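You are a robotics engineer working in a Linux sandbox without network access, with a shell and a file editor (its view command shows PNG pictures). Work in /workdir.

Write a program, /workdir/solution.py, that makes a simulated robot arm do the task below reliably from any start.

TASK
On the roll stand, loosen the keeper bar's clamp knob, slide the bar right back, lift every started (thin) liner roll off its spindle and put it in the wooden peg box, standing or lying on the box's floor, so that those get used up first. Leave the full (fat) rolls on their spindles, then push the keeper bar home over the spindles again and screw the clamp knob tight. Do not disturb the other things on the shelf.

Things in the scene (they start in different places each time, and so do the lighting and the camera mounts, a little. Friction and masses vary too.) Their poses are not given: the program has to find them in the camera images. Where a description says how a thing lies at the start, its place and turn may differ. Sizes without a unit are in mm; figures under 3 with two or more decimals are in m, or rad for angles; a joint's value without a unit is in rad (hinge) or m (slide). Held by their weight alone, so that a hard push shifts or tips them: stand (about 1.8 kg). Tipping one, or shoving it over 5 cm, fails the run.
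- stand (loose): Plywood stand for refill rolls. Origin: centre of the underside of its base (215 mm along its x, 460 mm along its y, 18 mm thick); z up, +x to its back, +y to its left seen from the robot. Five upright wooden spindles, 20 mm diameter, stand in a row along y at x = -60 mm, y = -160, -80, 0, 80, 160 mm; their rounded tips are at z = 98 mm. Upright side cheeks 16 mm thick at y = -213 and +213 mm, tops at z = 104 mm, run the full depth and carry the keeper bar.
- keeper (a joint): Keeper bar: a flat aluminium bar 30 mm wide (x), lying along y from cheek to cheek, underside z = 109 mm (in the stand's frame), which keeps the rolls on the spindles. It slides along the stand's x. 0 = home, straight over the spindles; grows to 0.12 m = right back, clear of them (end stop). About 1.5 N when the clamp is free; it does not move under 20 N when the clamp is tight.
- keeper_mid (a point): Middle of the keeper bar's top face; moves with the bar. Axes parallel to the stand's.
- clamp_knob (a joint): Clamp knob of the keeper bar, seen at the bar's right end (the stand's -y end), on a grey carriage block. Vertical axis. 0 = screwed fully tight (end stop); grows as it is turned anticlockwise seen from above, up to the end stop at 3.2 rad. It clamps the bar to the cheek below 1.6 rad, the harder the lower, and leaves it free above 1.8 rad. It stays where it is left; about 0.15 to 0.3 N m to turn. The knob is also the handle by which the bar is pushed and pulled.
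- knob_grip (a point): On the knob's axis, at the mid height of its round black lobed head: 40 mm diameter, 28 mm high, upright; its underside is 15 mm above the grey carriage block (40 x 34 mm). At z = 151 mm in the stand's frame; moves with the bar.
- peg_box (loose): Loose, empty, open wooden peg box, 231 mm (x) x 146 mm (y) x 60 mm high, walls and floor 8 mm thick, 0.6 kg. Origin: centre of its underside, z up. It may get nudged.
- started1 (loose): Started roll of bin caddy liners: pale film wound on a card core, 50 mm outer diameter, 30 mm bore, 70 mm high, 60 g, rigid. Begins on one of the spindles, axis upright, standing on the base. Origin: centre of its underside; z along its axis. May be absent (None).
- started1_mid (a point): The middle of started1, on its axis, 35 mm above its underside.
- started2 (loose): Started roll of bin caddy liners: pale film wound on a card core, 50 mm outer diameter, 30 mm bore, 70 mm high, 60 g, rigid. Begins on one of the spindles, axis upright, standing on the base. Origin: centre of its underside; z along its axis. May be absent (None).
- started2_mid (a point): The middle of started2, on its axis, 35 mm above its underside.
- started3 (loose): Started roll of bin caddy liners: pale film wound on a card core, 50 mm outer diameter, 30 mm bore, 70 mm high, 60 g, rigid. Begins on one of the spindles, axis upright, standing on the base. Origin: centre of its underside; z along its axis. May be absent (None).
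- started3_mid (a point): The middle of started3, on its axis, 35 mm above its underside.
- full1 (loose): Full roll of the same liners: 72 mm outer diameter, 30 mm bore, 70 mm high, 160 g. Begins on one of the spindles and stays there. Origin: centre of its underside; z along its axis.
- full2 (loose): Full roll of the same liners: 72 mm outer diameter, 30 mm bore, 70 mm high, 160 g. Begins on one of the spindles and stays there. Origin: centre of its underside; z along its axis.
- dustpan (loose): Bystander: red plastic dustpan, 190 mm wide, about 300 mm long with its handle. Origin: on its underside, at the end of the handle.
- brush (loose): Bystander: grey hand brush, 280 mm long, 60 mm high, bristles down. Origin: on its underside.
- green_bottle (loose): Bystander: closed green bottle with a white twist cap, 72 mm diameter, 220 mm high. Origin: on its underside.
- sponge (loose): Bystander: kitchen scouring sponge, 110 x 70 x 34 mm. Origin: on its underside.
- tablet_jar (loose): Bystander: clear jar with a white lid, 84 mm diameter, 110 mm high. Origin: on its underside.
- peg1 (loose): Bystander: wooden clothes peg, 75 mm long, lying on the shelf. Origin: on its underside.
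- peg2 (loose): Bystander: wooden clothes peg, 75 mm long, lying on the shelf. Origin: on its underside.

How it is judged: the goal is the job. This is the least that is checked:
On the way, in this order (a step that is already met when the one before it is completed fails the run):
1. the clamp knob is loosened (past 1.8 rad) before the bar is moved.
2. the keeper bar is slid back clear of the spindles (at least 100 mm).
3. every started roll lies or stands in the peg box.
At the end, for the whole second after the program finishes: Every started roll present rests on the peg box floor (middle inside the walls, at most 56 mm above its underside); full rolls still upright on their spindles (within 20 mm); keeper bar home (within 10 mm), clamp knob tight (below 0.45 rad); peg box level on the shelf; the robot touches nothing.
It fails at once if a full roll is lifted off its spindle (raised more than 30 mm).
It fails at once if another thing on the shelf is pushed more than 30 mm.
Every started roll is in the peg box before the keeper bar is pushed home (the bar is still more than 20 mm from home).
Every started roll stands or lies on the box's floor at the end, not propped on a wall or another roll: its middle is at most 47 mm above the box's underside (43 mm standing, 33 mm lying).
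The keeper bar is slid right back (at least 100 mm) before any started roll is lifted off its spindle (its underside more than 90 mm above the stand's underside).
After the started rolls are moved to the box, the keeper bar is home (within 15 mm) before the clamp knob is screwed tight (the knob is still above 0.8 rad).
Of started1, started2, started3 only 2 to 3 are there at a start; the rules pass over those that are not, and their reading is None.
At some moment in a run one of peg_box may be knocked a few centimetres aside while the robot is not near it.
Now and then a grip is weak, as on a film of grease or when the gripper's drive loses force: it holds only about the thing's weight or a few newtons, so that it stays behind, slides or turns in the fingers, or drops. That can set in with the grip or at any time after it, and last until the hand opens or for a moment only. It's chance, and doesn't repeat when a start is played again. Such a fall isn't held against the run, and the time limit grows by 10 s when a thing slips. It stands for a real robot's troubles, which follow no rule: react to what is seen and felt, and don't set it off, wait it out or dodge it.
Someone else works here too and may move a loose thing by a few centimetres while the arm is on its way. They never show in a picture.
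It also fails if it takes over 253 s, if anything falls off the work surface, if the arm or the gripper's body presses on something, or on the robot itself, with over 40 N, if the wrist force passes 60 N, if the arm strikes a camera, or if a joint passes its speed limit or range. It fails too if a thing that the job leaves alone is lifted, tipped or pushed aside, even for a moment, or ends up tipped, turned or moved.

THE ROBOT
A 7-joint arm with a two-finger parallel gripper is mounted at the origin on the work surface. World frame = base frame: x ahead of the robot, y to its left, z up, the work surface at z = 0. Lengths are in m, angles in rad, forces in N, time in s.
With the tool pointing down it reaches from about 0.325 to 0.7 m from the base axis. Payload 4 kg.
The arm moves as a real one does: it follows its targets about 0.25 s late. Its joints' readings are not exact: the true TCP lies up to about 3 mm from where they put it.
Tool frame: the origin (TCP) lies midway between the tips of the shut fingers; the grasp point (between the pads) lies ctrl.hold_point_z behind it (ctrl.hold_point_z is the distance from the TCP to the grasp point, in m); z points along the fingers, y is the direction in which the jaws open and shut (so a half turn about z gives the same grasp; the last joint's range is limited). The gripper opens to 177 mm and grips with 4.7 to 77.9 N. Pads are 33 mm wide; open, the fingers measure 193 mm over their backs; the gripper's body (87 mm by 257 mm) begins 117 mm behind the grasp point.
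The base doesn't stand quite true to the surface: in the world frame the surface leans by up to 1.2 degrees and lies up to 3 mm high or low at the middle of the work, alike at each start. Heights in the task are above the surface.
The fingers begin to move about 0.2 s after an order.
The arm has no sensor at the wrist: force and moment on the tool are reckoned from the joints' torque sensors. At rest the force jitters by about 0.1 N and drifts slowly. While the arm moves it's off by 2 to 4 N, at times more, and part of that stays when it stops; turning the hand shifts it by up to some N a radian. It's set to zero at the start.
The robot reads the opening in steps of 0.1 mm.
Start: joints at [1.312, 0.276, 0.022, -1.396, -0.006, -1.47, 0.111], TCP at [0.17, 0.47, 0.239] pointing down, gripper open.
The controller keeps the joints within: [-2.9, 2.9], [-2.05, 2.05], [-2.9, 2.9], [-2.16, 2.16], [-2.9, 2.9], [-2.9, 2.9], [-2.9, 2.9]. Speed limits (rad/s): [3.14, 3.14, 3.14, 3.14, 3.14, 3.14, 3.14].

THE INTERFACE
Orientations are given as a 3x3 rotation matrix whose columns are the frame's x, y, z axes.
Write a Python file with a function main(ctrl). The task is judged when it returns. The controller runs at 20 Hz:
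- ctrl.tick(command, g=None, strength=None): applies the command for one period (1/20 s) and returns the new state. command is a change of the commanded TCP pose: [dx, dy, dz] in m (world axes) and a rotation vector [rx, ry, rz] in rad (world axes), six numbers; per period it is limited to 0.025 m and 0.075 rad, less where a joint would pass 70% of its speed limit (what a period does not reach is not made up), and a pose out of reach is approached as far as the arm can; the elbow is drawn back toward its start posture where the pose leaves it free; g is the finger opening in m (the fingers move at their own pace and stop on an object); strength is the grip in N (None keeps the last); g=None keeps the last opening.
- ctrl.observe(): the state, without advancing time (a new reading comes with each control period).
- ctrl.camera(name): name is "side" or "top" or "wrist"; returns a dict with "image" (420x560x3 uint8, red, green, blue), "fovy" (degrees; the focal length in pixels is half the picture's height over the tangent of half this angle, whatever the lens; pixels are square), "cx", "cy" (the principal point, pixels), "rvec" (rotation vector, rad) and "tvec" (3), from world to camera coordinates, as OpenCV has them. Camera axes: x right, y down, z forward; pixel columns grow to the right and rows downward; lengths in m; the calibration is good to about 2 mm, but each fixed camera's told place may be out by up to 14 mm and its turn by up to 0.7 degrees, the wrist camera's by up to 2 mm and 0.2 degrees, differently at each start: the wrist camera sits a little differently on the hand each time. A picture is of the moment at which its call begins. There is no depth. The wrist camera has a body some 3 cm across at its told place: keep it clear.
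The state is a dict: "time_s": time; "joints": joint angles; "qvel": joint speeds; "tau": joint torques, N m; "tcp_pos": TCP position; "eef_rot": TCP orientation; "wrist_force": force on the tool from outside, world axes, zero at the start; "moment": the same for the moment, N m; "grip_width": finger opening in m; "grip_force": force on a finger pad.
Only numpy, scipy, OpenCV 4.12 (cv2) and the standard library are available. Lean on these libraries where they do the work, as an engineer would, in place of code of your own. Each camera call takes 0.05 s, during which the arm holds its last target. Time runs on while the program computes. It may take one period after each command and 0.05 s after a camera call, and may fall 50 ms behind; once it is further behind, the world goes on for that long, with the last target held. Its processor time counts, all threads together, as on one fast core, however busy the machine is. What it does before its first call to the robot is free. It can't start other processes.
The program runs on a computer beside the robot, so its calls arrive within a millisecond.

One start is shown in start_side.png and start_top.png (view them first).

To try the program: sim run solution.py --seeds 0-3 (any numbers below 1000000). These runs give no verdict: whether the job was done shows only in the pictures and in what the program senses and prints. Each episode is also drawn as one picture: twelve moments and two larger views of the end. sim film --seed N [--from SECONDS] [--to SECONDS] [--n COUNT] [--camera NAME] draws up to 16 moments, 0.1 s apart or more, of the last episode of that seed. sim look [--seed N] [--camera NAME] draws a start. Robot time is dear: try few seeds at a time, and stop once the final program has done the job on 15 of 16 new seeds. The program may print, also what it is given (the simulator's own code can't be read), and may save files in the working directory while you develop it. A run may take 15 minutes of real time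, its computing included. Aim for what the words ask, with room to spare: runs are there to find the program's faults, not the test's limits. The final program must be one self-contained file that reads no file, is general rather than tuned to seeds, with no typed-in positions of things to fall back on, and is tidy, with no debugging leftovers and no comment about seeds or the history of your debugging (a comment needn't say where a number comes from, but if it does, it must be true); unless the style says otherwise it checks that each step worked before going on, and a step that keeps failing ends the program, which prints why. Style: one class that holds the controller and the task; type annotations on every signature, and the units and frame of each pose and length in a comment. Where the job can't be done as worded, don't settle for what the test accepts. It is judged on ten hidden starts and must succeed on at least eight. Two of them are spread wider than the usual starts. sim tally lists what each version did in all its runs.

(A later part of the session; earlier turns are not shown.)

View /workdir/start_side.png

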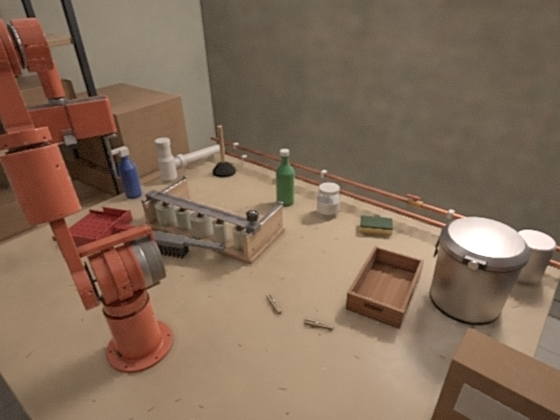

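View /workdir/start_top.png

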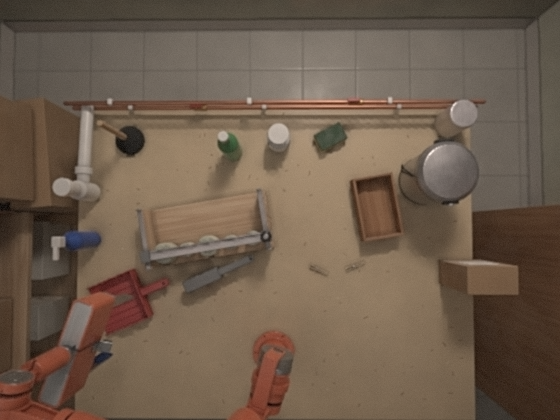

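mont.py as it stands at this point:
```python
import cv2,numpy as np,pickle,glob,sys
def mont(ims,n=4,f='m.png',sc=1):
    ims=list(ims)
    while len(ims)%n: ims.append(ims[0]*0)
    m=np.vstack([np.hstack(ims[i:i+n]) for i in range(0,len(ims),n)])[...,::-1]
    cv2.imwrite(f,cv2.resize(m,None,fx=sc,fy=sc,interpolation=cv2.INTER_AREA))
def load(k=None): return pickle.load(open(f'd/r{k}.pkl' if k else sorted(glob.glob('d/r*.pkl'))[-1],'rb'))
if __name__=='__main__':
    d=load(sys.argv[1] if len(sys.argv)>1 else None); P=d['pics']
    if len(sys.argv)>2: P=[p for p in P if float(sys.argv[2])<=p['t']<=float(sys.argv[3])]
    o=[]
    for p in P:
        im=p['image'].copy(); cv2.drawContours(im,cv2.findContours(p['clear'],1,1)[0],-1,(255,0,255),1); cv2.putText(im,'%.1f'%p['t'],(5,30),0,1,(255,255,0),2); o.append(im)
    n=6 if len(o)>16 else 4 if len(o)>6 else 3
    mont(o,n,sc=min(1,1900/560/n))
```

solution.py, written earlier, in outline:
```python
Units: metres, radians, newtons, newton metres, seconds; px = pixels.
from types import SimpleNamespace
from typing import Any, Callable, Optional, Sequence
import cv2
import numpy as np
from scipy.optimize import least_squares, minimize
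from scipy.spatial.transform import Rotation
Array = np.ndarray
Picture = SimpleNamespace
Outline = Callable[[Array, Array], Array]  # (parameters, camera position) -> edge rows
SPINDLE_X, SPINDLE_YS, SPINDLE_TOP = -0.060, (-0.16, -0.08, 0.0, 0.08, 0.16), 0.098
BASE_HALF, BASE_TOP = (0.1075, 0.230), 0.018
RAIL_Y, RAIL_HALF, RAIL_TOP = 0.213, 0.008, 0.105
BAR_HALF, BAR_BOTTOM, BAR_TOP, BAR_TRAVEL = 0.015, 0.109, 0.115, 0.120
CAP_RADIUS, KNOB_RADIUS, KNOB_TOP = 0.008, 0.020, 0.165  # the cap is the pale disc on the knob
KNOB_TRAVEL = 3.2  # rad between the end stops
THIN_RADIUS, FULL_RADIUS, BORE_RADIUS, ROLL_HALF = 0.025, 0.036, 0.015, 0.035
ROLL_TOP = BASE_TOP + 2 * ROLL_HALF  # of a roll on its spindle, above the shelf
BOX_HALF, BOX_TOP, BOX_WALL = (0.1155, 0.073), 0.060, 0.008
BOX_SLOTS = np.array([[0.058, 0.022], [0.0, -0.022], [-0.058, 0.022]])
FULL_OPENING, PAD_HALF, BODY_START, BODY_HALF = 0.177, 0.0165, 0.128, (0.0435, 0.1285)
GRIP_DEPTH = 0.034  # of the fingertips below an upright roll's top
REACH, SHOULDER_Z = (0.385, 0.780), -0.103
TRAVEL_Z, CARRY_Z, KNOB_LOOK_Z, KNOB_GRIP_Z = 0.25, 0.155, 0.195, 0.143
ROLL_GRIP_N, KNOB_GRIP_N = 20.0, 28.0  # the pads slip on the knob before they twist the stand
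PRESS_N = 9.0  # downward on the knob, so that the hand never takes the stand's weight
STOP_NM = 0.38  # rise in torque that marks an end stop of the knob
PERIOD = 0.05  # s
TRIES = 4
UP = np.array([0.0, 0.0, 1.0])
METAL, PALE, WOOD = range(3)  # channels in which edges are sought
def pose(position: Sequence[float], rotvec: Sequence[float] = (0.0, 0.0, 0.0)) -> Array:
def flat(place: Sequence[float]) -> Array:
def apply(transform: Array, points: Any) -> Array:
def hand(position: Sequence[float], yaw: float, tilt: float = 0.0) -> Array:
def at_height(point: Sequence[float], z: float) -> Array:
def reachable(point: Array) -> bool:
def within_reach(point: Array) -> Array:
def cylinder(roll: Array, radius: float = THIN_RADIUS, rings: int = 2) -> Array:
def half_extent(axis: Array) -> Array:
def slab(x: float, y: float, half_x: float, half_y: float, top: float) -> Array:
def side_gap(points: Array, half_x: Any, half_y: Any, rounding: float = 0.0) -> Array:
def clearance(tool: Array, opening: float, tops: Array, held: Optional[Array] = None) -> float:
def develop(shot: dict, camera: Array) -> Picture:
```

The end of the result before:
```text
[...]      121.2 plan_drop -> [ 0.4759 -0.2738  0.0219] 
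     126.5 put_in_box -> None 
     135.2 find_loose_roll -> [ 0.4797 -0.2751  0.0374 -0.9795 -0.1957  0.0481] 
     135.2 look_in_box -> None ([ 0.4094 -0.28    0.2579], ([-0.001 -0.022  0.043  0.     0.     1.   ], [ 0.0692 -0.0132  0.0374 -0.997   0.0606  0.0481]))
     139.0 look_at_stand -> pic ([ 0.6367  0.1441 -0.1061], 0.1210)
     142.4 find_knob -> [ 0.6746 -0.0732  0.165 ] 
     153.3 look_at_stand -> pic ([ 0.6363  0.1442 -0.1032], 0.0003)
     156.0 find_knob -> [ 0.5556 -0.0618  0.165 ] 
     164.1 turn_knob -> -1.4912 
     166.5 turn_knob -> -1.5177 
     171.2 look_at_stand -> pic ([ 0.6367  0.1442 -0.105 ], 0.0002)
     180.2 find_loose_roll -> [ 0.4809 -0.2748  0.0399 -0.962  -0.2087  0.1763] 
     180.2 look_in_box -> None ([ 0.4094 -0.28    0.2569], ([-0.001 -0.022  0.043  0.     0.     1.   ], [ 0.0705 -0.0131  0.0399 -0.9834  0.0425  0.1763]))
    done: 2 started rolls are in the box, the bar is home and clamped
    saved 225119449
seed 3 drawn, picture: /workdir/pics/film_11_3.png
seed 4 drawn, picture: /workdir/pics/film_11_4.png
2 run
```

```bash
cd /workdir; python3 mont.py 225119449 68 136; cp m.png m2.png; python3 mont.py 225182197 46 116; sim film --seed 1 --from 66 --to 74 --n 12 --camera wrist;  sim film --seed 4 --from 88 --to 96 --n 12 --camera wrist
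```

View /workdir/m.png

View /workdir/m2.png

```text
picture: /workdir/pics/part_2_1.png
picture: /workdir/pics/part_3_4.png
```

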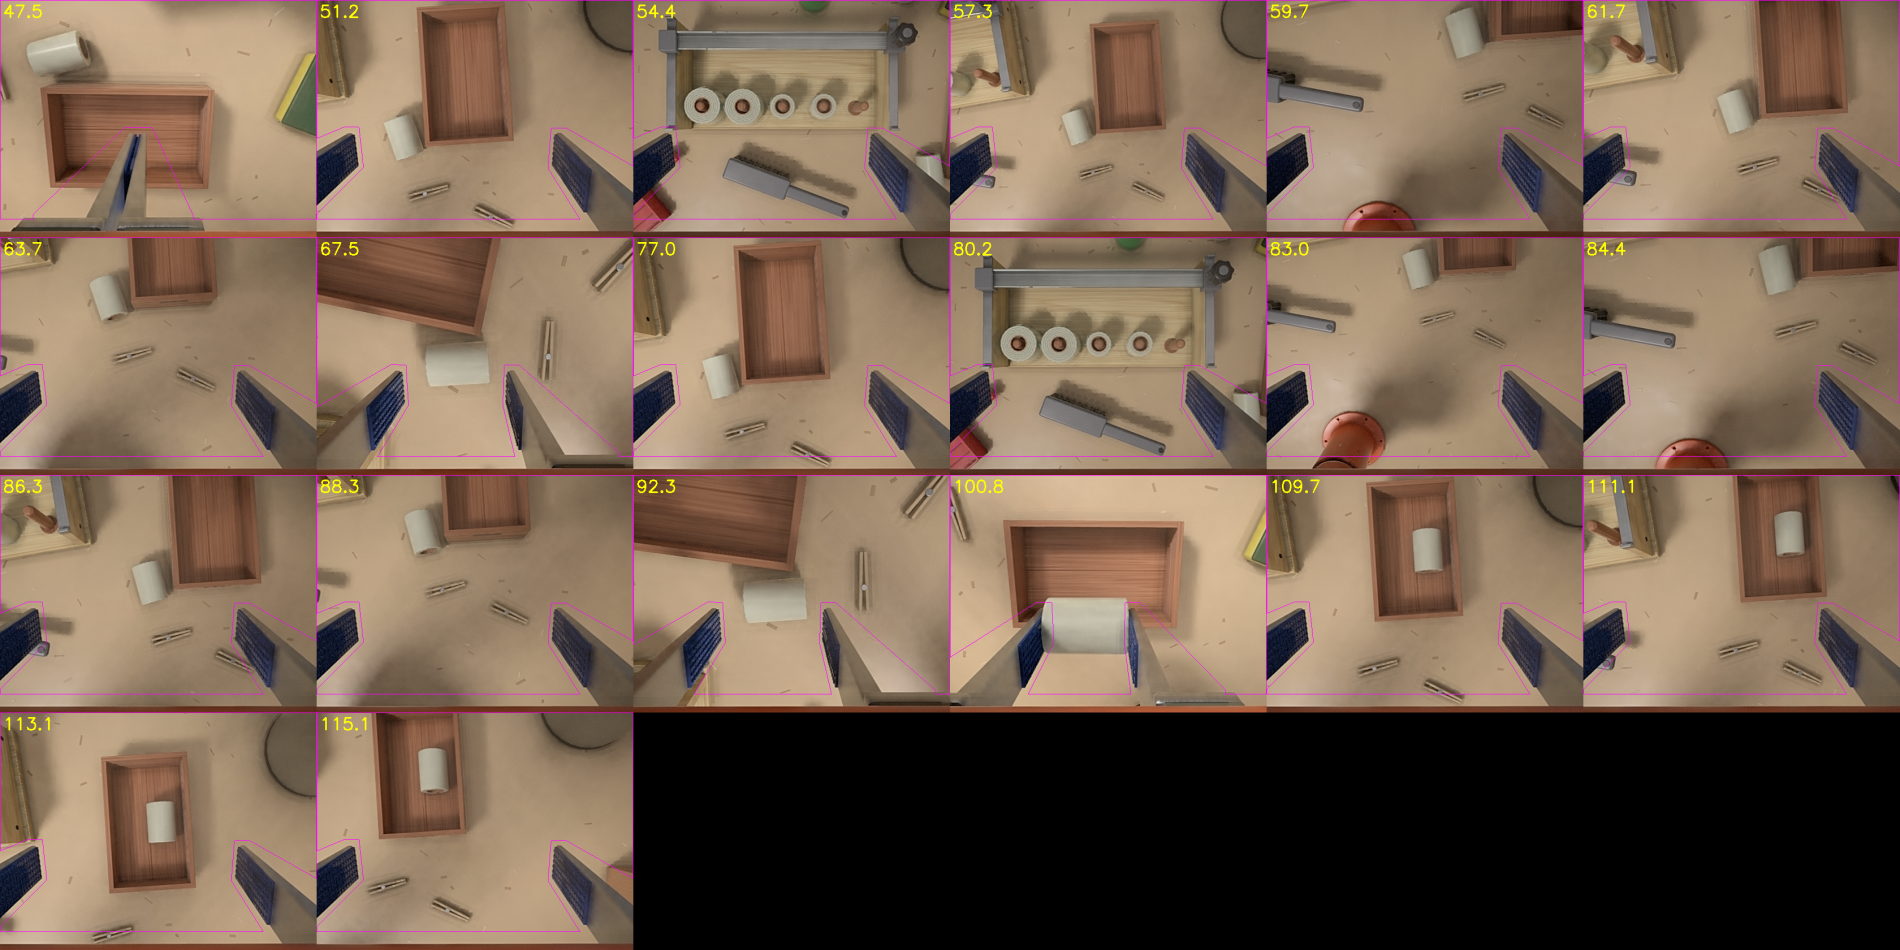

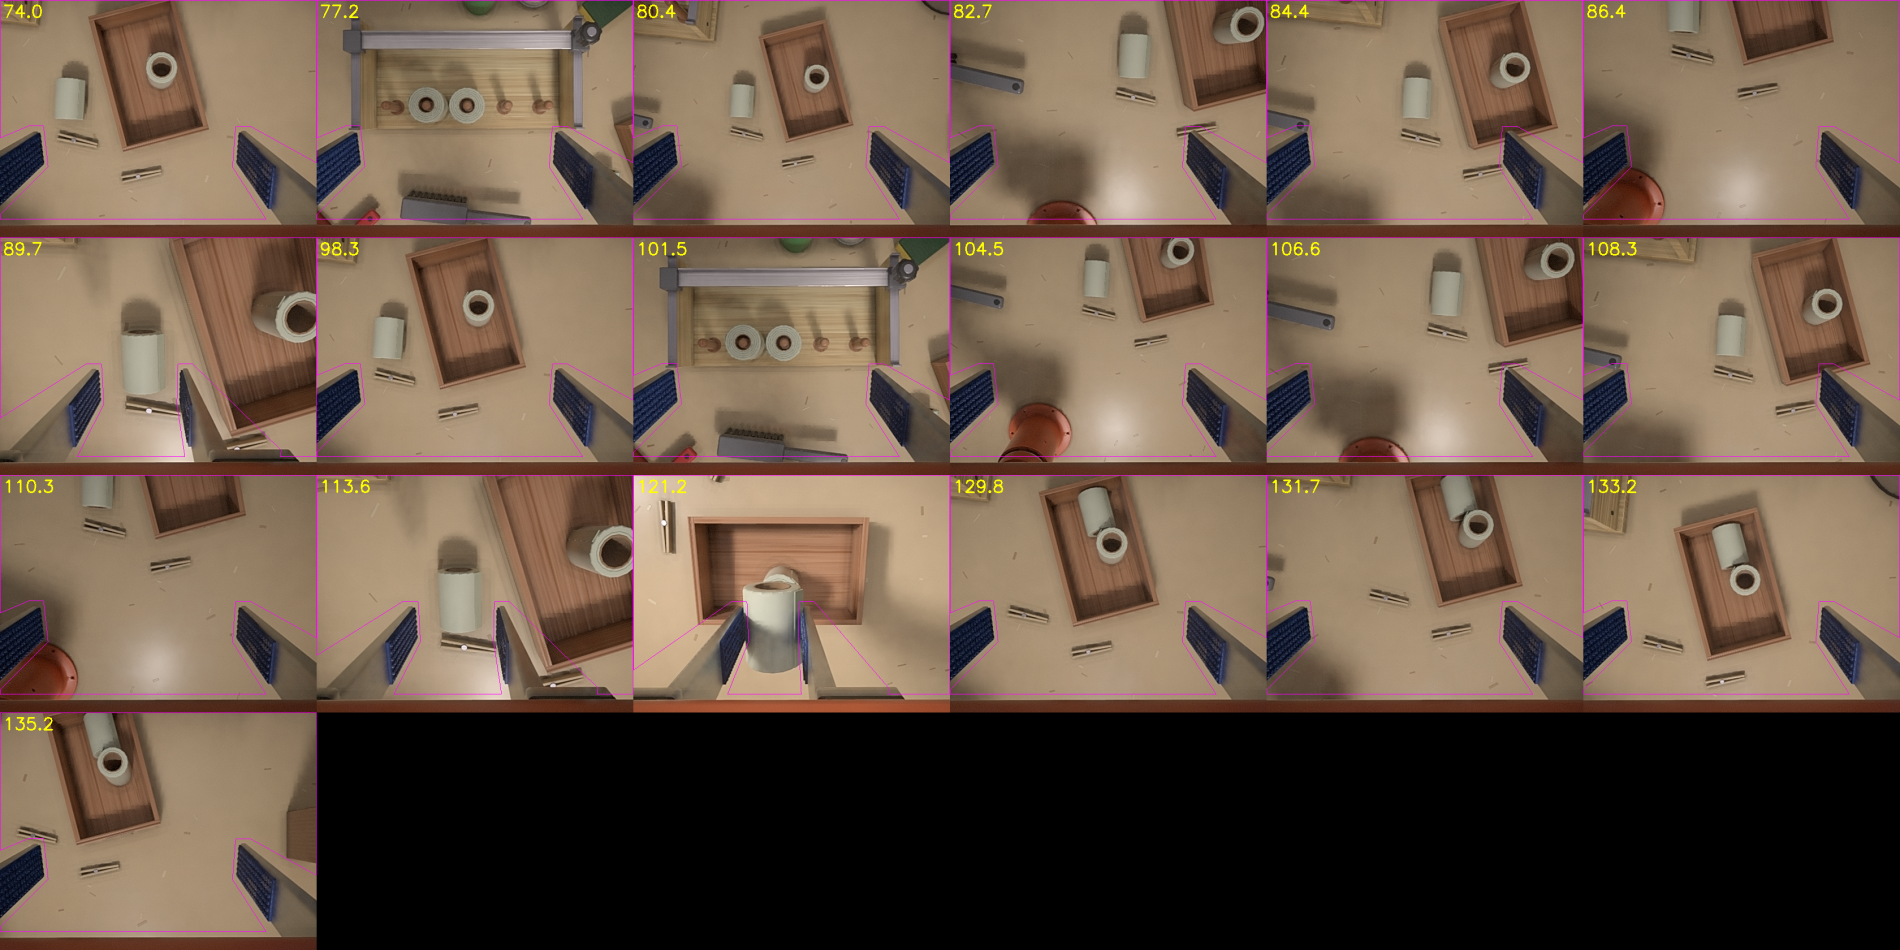

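View /workdir/pics/part_2_1.png

```bash
cd /workdir; python3 -c "
from mont import *
np.set_printoptions(precision=4,suppress=True,linewidth=170)
for k,a,b in ((225182197,67.4,73),(225119449,89.6,95)):
    L=load(k)['log']; print(L[(L[:,0]>a)&(L[:,0]<b)][::3][:,[0,1,2,3,6,7,8,9]])"
```

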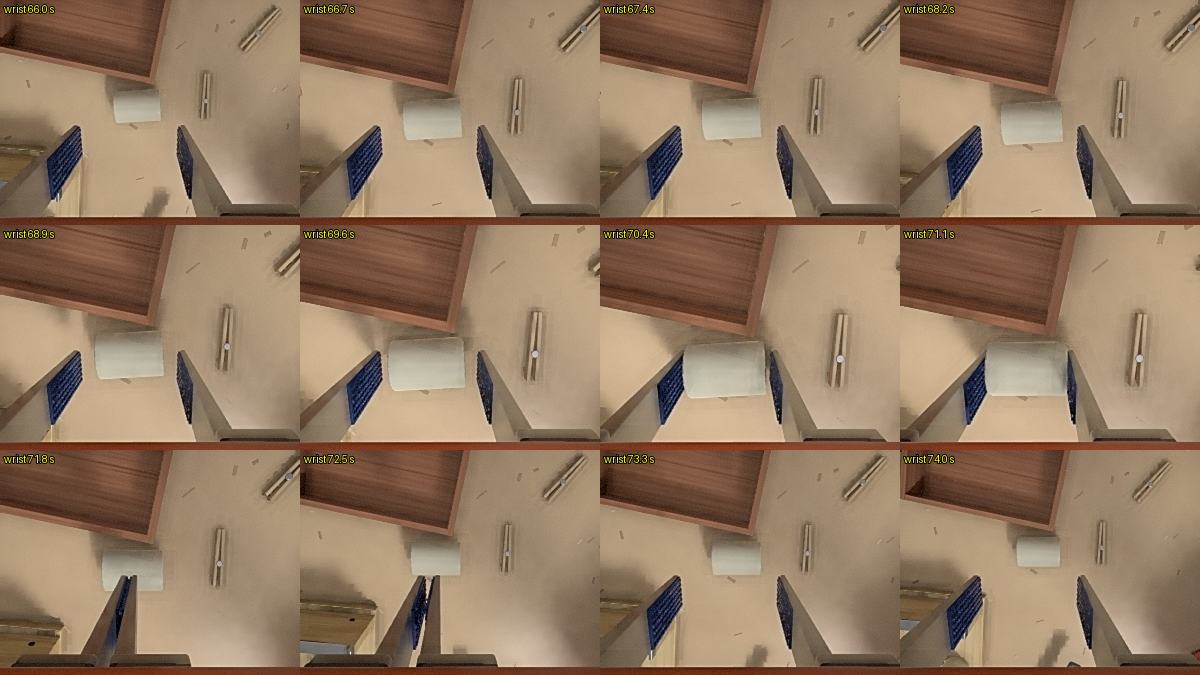

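```text
[[67.45   -4.5351  3.0488 -0.1654  0.4045 -0.1593  0.1006  0.092 ]
 [67.65   -4.8206  3.1797  0.1136  0.405  -0.1594  0.1009  0.092 ]
 [67.8    -4.7181  4.0446  0.3632  0.4058 -0.1596  0.1     0.092 ]
 [67.95   -3.6049  3.4328  0.7304  0.4079 -0.1602  0.097   0.092 ]
 [68.1    -4.0371  4.1702  1.3186  0.4063 -0.1599  0.091   0.092 ]
 [68.25   -3.6981  4.1222  1.5552  0.4058 -0.1598  0.0849  0.092 ]
 [68.4    -3.6645  3.6161  1.2865  0.4056 -0.1599  0.0789  0.092 ]
 [68.55   -3.772   3.4137  1.3844  0.4056 -0.16    0.0729  0.092 ]
 [68.7    -4.5857  3.0383  0.7708  0.4056 -0.1601  0.067   0.092 ]
 [68.85   -5.2496  2.9133  1.3169  0.4056 -0.1601  0.061   0.092 ]
 [69.     -4.4874  3.3325  1.9965  0.4057 -0.1603  0.0551  0.092 ]
 [69.15   -4.3084  2.7186  3.1853  0.4057 -0.1604  0.0492  0.092 ]
 [69.3    -3.9605  3.2199  1.891   0.4058 -0.1605  0.0432  0.092 ]
 [69.45   -4.4763  3.2011  1.8846  0.4058 -0.1606  0.0373  0.092 ]
 [69.6    -4.694   3.1782  1.1519  0.4059 -0.1607  0.0314  0.092 ]
 [69.75   -3.8741  2.6488  0.8564  0.4059 -0.1608  0.0255  0.092 ]
 [69.9    -4.7855  3.6095  0.7864  0.4059 -0.1608  0.0201  0.092 ]
 [70.05   -4.0349  3.9705  1.0354  0.4059 -0.1609  0.0174  0.092 ]
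 [70.2    -3.8594  3.6544  1.3126  0.406  -0.1609  0.0165  0.092 ]
 [70.35   -3.9315  3.4366  1.1231  0.4059 -0.1609  0.0162  0.0877]
 [70.5    -3.6937  3.4945  2.0734  0.4059 -0.161   0.0161  0.0704]
 [70.65   -3.5039  3.4127 -0.1737  0.4059 -0.1609  0.0159  0.0693]
 [70.8    -3.3162  3.6168  1.0412  0.4056 -0.1608  0.0157  0.07  ]
 [70.95   -3.1806  3.7124  0.8633  0.4056 -0.1608  0.0156  0.07  ]
 [71.1    -3.4915  3.3485 -0.4209  0.4053 -0.1608  0.0164  0.07  ]
 [71.25   -4.4529  3.7244 -2.2379  0.4052 -0.1606  0.0257  0.07  ]
 [71.4    -3.6932  3.5248 -1.1958  0.4051 -0.1601  0.0416  0.07  ]
 [71.55   -2.8199  4.2602 -0.8107  0.4049 -0.1594  0.0589  0.0439]
 [71.7    -3.418   3.4948 -0.5569  0.4049 -0.1588  0.0764  0.003 ]
 [71.85   -4.5436  3.6722 -0.9708  0.4047 -0.1585  0.0941  0.0004]
 [72.     -3.8398  4.6534 -1.1276  0.4045 -0.1582  0.1118  0.0004]
 [72.15   -3.9832  3.3166  0.6854  0.4042 -0.1582  0.1295  0.0004]
 [72.3    -4.6672  3.6844 -0.6173  0.4042 -0.1587  0.1455  0.0004]
 [72.45   -3.577   4.1721 -0.1815  0.4043 -0.1588  0.1538  0.0004]
 [72.6    -3.5292  3.9224  0.2829  0.4044 -0.1586  0.1566  0.0222]
 [72.75   -3.389   3.6149  0.0606  0.4045 -0.1585  0.1575  0.0517]
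 [72.9    -3.4874  3.5436  0.2304  0.4046 -0.1585  0.1578  0.0817]]
[[89.6167  1.6956  2.8191  0.9315  0.3652 -0.1408  0.1081  0.072 ]
 [89.8167  1.6883  2.8908  0.5608  0.3652 -0.1408  0.1081  0.072 ]
 [89.9667  1.2499  3.6616  0.8562  0.3663 -0.141   0.1075  0.072 ]
 [90.1167  1.0878  2.8769  0.0554  0.3686 -0.1415  0.1046  0.072 ]
 [90.2667  2.5142  3.0285  0.8286  0.3676 -0.1414  0.0987  0.072 ]
 [90.4167  1.9572  3.4171  0.2716  0.367  -0.1414  0.0926  0.072 ]
 [90.5667  0.6848  3.4699  0.4238  0.3668 -0.1414  0.0866  0.072 ]
 [90.7167  1.4063  4.3045  0.9807  0.3667 -0.1415  0.0806  0.072 ]
 [90.8667  1.7021  3.4986  1.1644  0.3666 -0.1416  0.0747  0.072 ]
 [91.0167  1.1139  3.3815  1.1675  0.3666 -0.1416  0.0687  0.072 ]
 [91.1667  0.6313  3.5325  2.0686  0.3667 -0.1417  0.0628  0.072 ]
 [91.3167  0.9659  3.2756  0.8882  0.3667 -0.1418  0.0569  0.072 ]
 [91.4667  2.175   2.8478  1.5775  0.3667 -0.142   0.0509  0.072 ]
 [91.6167  1.546   2.7328  0.9874  0.3667 -0.1421  0.045   0.072 ]
 [91.7667  1.5888  3.2383  0.9079  0.3668 -0.1422  0.0391  0.072 ]
 [91.9167  1.0669  3.5897  0.7494  0.3668 -0.1423  0.0331  0.072 ]
 [92.0667  1.7039  3.5748  0.7879  0.3667 -0.1423  0.0278  0.072 ]
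 [92.2167  1.9774  3.4995  1.1794  0.3668 -0.1424  0.0251  0.072 ]
 [92.3667  1.4781  3.3317  1.4674  0.3668 -0.1424  0.0242  0.072 ]
 [92.5167  1.2051  2.8812  1.7009  0.3668 -0.1424  0.0239  0.0676]
 [92.6667  1.0413  3.1389  2.3928  0.3667 -0.1424  0.0238  0.0502]
 [92.8167  0.7433  2.8924  2.5487  0.3667 -0.1424  0.0238  0.0502]
 [92.9667  0.855   2.7686  1.7215  0.3667 -0.1424  0.0236  0.0508]
 [93.1167  0.6837  2.7655 -2.0246  0.3646 -0.1419  0.0255  0.0508]
 [93.2667  0.8697  2.7464  1.0662  0.3654 -0.1415  0.0381  0.0428]
 [93.4167  1.2076  3.3958 -1.4547  0.368  -0.1415  0.0543  0.0067]
 [93.5667  1.1767  3.0825 -1.9039  0.3667 -0.1408  0.0704  0.0004]
 [93.7167  0.6968  2.4698 -1.2731  0.3666 -0.1405  0.0875  0.0004]
 [93.8667  1.893   3.1689 -1.3209  0.3665 -0.1403  0.1046  0.0004]
 [94.0167  0.6724  3.485  -1.1759  0.3662 -0.1403  0.1219  0.0004]
 [94.1667  0.536   3.7648 -0.1987  0.3659 -0.1405  0.1385  0.0004]
 [94.3167  1.0007  3.6708 -0.3965  0.366  -0.1405  0.1496  0.0004]
 [94.4667  1.7314  3.3478 -0.6898  0.3659 -0.1402  0.1538  0.0128]
 [94.6167  1.6199  3.6017 -0.2665  0.366  -0.14    0.1552  0.0418]
 [94.7667  1.5891  3.4665 -0.6304  0.3661 -0.1399  0.1557  0.0685]
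 [94.9167  1.8102  3.4436 -0.8809  0.3661 -0.1398  0.1558  0.0719]]
```

```bash
cd /workdir; python3 -c "
from mont import *
np.set_printoptions(precision=4,suppress=True,linewidth=170)
for k in (225182197,225119449,225148052,225098114):
    L=load(k)['log']; w=L[:,9]
    for i in range(3,len(L)-30):
        if w[i-2]-w[i-1]>.003 and w[i-1]-w[i]<.003 and w[i]>.03: print(k,L[i,0].round(1),(w[i-1:i+25:2]*1e3).round(1))"; sim tally
```

```text
225182197 14.0 [63.8 62.2 62.  62.  62.  62.  62.  62.  62.  62.  62.  62.  62. ]
225182197 17.8 [40.3 39.5 39.5 39.5 39.5 39.5 39.5 39.5 39.5 39.5 39.5 39.5 39.5]
225182197 37.6 [78.1 74.5 74.1 74.  74.  74.  74.  74.  74.  74.  74.  74.  74. ]
225182197 42.0 [52.4 49.6 49.6 49.6 49.6 49.6 49.6 49.6 49.6 49.6 49.6 49.6 49.6]
225182197 64.6 [93.8 92.2 92.  92.  92.  92.  92.  92.  92.  92.  92.  92.  92. ]
225182197 70.5 [70.8 70.4 69.3 70.  70.  70.  70.  70.  70.  70.  70.  43.9  8.6]
225182197 89.3 [93.8 92.2 92.  92.  92.  92.  92.  92.  92.  92.  92.  92.  92. ]
225182197 95.2 [71.3 71.  71.  71.  71.  71.  71.  71.  71.  71.  71.  71.  71. ]
225182197 119.5 [78.1 74.5 74.1 74.  74.  74.  74.  74.  74.  74.  74.  74.  74. ]
225182197 124.8 [48.9 48.9 48.9 48.9 48.9 48.9 48.9 48.9 48.9 48.9 48.9 48.9 48.9]
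225182197 149.6 [78.1 74.5 74.1 74.  74.  74.  74.  74.  74.  74.  74.  74.  74. ]
225182197 154.9 [52.4 50.  50.  50.  50.  50.  50.  50.  50.  50.  50.  50.  50. ]
225182197 180.2 [63.8 62.2 62.  62.  62.  62.  62.  62.  62.  62.  62.  62.  62. ]
225182197 185.8 [40.4 39.4 39.4 39.4 39.4 39.4 39.4 39.5 39.5 39.5 39.5 39.4 39.4]
225182197 195.2 [63.8 62.2 62.  62.  62.  62.  62.  62.  62.  62.  62.  62.  62. ]
225182197 199.3 [40.4 39.5 39.5 39.5 39.5 39.5 39.5 39.5 39.5 39.5 39.5 39.5 39.5]
225119449 12.9 [63.8 62.2 62.  62.  62.  62.  62.  62.  62.  62.  62.  62.  62. ]
225119449 16.7 [40.4 39.5 39.5 39.5 39.5 39.5 39.5 39.5 39.5 39.5 39.5 39.5 39.5]
225119449 35.3 [78.1 74.5 74.1 74.  74.  74.  74.  74.  74.  74.  74.  74.  74. ]
225119449 40.6 [52.4 49.7 49.7 49.7 49.7 49.7 49.7 49.7 49.7 49.7 49.7 49.7 49.7]
225119449 59.6 [78.1 74.5 74.1 74.  74.  74.  74.  74.  74.  74.  74.  74.  74. ]
225119449 64.8 [52.4 49.9 49.9 49.9 49.9 49.9 49.9 49.9 49.9 49.9 49.9 49.9 49.9]
225119449 87.5 [73.8 72.2 72.  72.  72.  72.  72.  72.  72.  72.  72.  72.  72. ]
225119449 92.7 [50.6 50.2 50.2 50.8 50.8 50.8 45.9 35.1  6.7  0.8  0.4  0.4  0.4]
225119449 111.4 [73.8 72.2 72.  72.  72.  72.  72.  72.  72.  72.  72.  72.  72. ]
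225119449 116.6 [50.6 50.2 50.2 50.2 50.2 50.2 50.2 50.2 50.2 50.2 50.2 50.2 50.2]
225119449 140.0 [63.8 62.2 62.  62.  62.  62.  62.  62.  62.  62.  62.  62.  62. ]
225119449 145.6 [40.3 39.5 39.5 39.5 39.5 39.5 39.5 39.5 39.5 39.5 39.5 39.5 39.5]
225119449 154.2 [63.8 62.2 62.  62.  62.  62.  62.  62.  62.  62.  62.  62.  62. ]
225119449 158.3 [40.3 39.5 39.5 39.5 39.5 39.5 39.5 39.5 39.5 39.5 39.5 39.5 39.5]
225148052 14.2 [63.8 62.2 62.  62.  62.  62.  62.  62.  62.  62.  62.  62.  62. ]
225148052 18.0 [40.3 39.5 39.5 39.5 39.5 39.5 39.5 39.5 39.5 39.5 39.5 39.5 39.5]
225148052 36.7 [78.1 74.5 74.1 74.  74.  74.  74.  74.  74.  74.  74.  74.  74. ]
225148052 41.7 [52.4 49.9 49.9 49.9 49.9 49.9 49.9 49.9 49.9 49.9 49.9 49.9 49.9]
225148052 62.3 [93.8 92.2 92.  92.  92.  92.  92.  92.  92.  92.  92.  92.  92. ]
225148052 67.5 [70.3 69.2 69.2 69.2 69.2 69.2 69.2 69.2 69.2 69.2 69.2 69.2 69.2]
225148052 92.3 [78.1 74.5 74.1 74.  74.  74.  74.  74.  74.  74.  74.  74.  74. ]
225148052 97.5 [52.4 49.8 49.8 49.8 49.8 49.8 49.8 49.8 49.8 49.8 49.8 49.8 49.8]
225148052 123.0 [78.1 74.5 74.1 74.  74.  74.  74.  74.  74.  74.  74.  74.  74. ]
225148052 129.7 [52.4 49.7 49.7 49.7 49.7 49.7 49.7 49.7 49.7 49.7 49.7 49.7 49.7]
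225148052 155.5 [63.8 62.2 62.  62.  62.  62.  62.  62.  62.  62.  62.  62.  62. ]
225148052 161.1 [40.3 39.5 39.5 39.5 39.5 39.5 39.5 39.5 39.5 39.5 39.5 39.5 39.5]
225148052 170.5 [63.8 62.2 62.  62.  62.  62.  62.  62.  62.  62.  62.  62.  62. ]
225148052 174.6 [40.3 39.5 39.5 39.5 39.5 39.5 39.5 39.5 39.5 39.5 39.5 39.5 39.5]
225098114 12.7 [63.8 62.2 62.  62.  62.  62.  62.  62.  62.  62.  62.  62.  62. ]
225098114 16.5 [40.3 39.5 39.5 39.5 39.5 39.5 39.5 39.5 39.5 39.5 39.5 39.5 39.5]
225098114 35.6 [78.1 74.5 74.1 74.  74.  74.  74.  74.  74.  74.  74.  74.  74. ]
225098114 40.9 [49.2 49.2 49.2 49.2 49.2 49.2 49.2 49.2 49.2 49.2 49.2 49.2 49.2]
225098114 60.1 [78.1 74.5 74.1 74.  74.  74.  74.  74.  74.  74.  74.  74.  74. ]
225098114 66.8 [52.4 50.  50.  50.  50.  50.  50.  50.  50.  50.  50.  50.  50. ]
225098114 90.8 [73.8 72.2 72.1 72.  72.  72.  72.  72.  72.  72.  72.  72.  72. ]
225098114 96.7 [50.6 50.2 50.2 50.2 50.2 50.2 50.2 50.2 50.2 50.2 50.2 50.2 50.2]
225098114 121.4 [63.8 62.2 62.  62.  62.  62.  62.  62.  62.  62.  62.  62.  62. ]
225098114 128.4 [40.3 39.4 39.4 39.4 39.4 39.4 39.4 39.5 39.5 39.5 39.5 39.5 39.5]
225098114 137.4 [63.8 62.2 62.  62.  62.  62.  62.  62.  62.  62.  62.  62.  62. ]
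225098114 141.7 [40.3 39.5 39.5 39.5 39.5 39.5 39.5 39.5 39.5 39.5 39.5 39.5 39.5]
version 1, p0.py: 1 runs, on seeds 0; peak wrist force 0 N, highest fall 0 mm, largest shift of a thing to be left alone 0 mm
version 2, p1.py: 3 runs, on seeds 0-2; peak wrist force 1 N, highest fall 0 mm, largest shift of a thing to be left alone 0 mm
version 3, p2.py: 1 runs, on seeds 0; peak wrist force 2 N, highest fall 0 mm, largest shift of a thing to be left alone 0 mm
version 4, p3.py: 1 runs, on seeds 0; peak wrist force 60 N, highest fall 0 mm, largest shift of a thing to be left alone 59 mm
version 5, dev.py: 1 runs, on seeds 0; peak wrist force 17 N, highest fall 0 mm, largest shift of a thing to be left alone 0 mm
version 6, dev2.py: 2 runs, on seeds 3-4; peak wrist force 26 N, highest fall 89 mm, largest shift of a thing to be left alone 15 mm
version 7, dev.py: 2 runs, on seeds 1-2; peak wrist force 19 N, highest fall 92 mm, largest shift of a thing to be left alone 0 mm
The program as it stands hasn't run.
```

```bash
cd /workdir; cat > t2.py <<'E'
from mont import *
from solution import *
np.set_printoptions(precision=3,suppress=True,linewidth=170)
def pic(p):
    q=develop(p,p['cam']); q.clear=p['clear'].astype(np.float32); return q
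def at(d,t): return min(d['pics'],key=lambda p:abs(p['t']-t))
def ortho(p,z,c,h,cell):
    x,y=grid(h,cell); uv=project(pic(p),np.dstack([c[0]-x,c[1]-y,0*x+z])); return cv2.remap(p['image'],uv.astype(np.float32),None,cv2.INTER_LINEAR)
if __name__=='__main__':
    o=[]
    for k,ts in ((225119449,(55.5,74,98.3,180)),(225098114,(55.9,77,110,163))):
        d=load(k); o+=[ortho(at(d,t),.01,(.36,-.2),(.15,.15),.0007) for t in ts]
    mont(o,4)
    d=load(224839167)
    mont([ortho(at(d,t),z,(.68,-.55),(.16,.16),.001) for t in (0,37.9,63.9) for z in (0,.14,.17,.2,.23)],5,'m2.png')
E
python3 t2.py
```

View /workdir/m.png

View /workdir/m2.png

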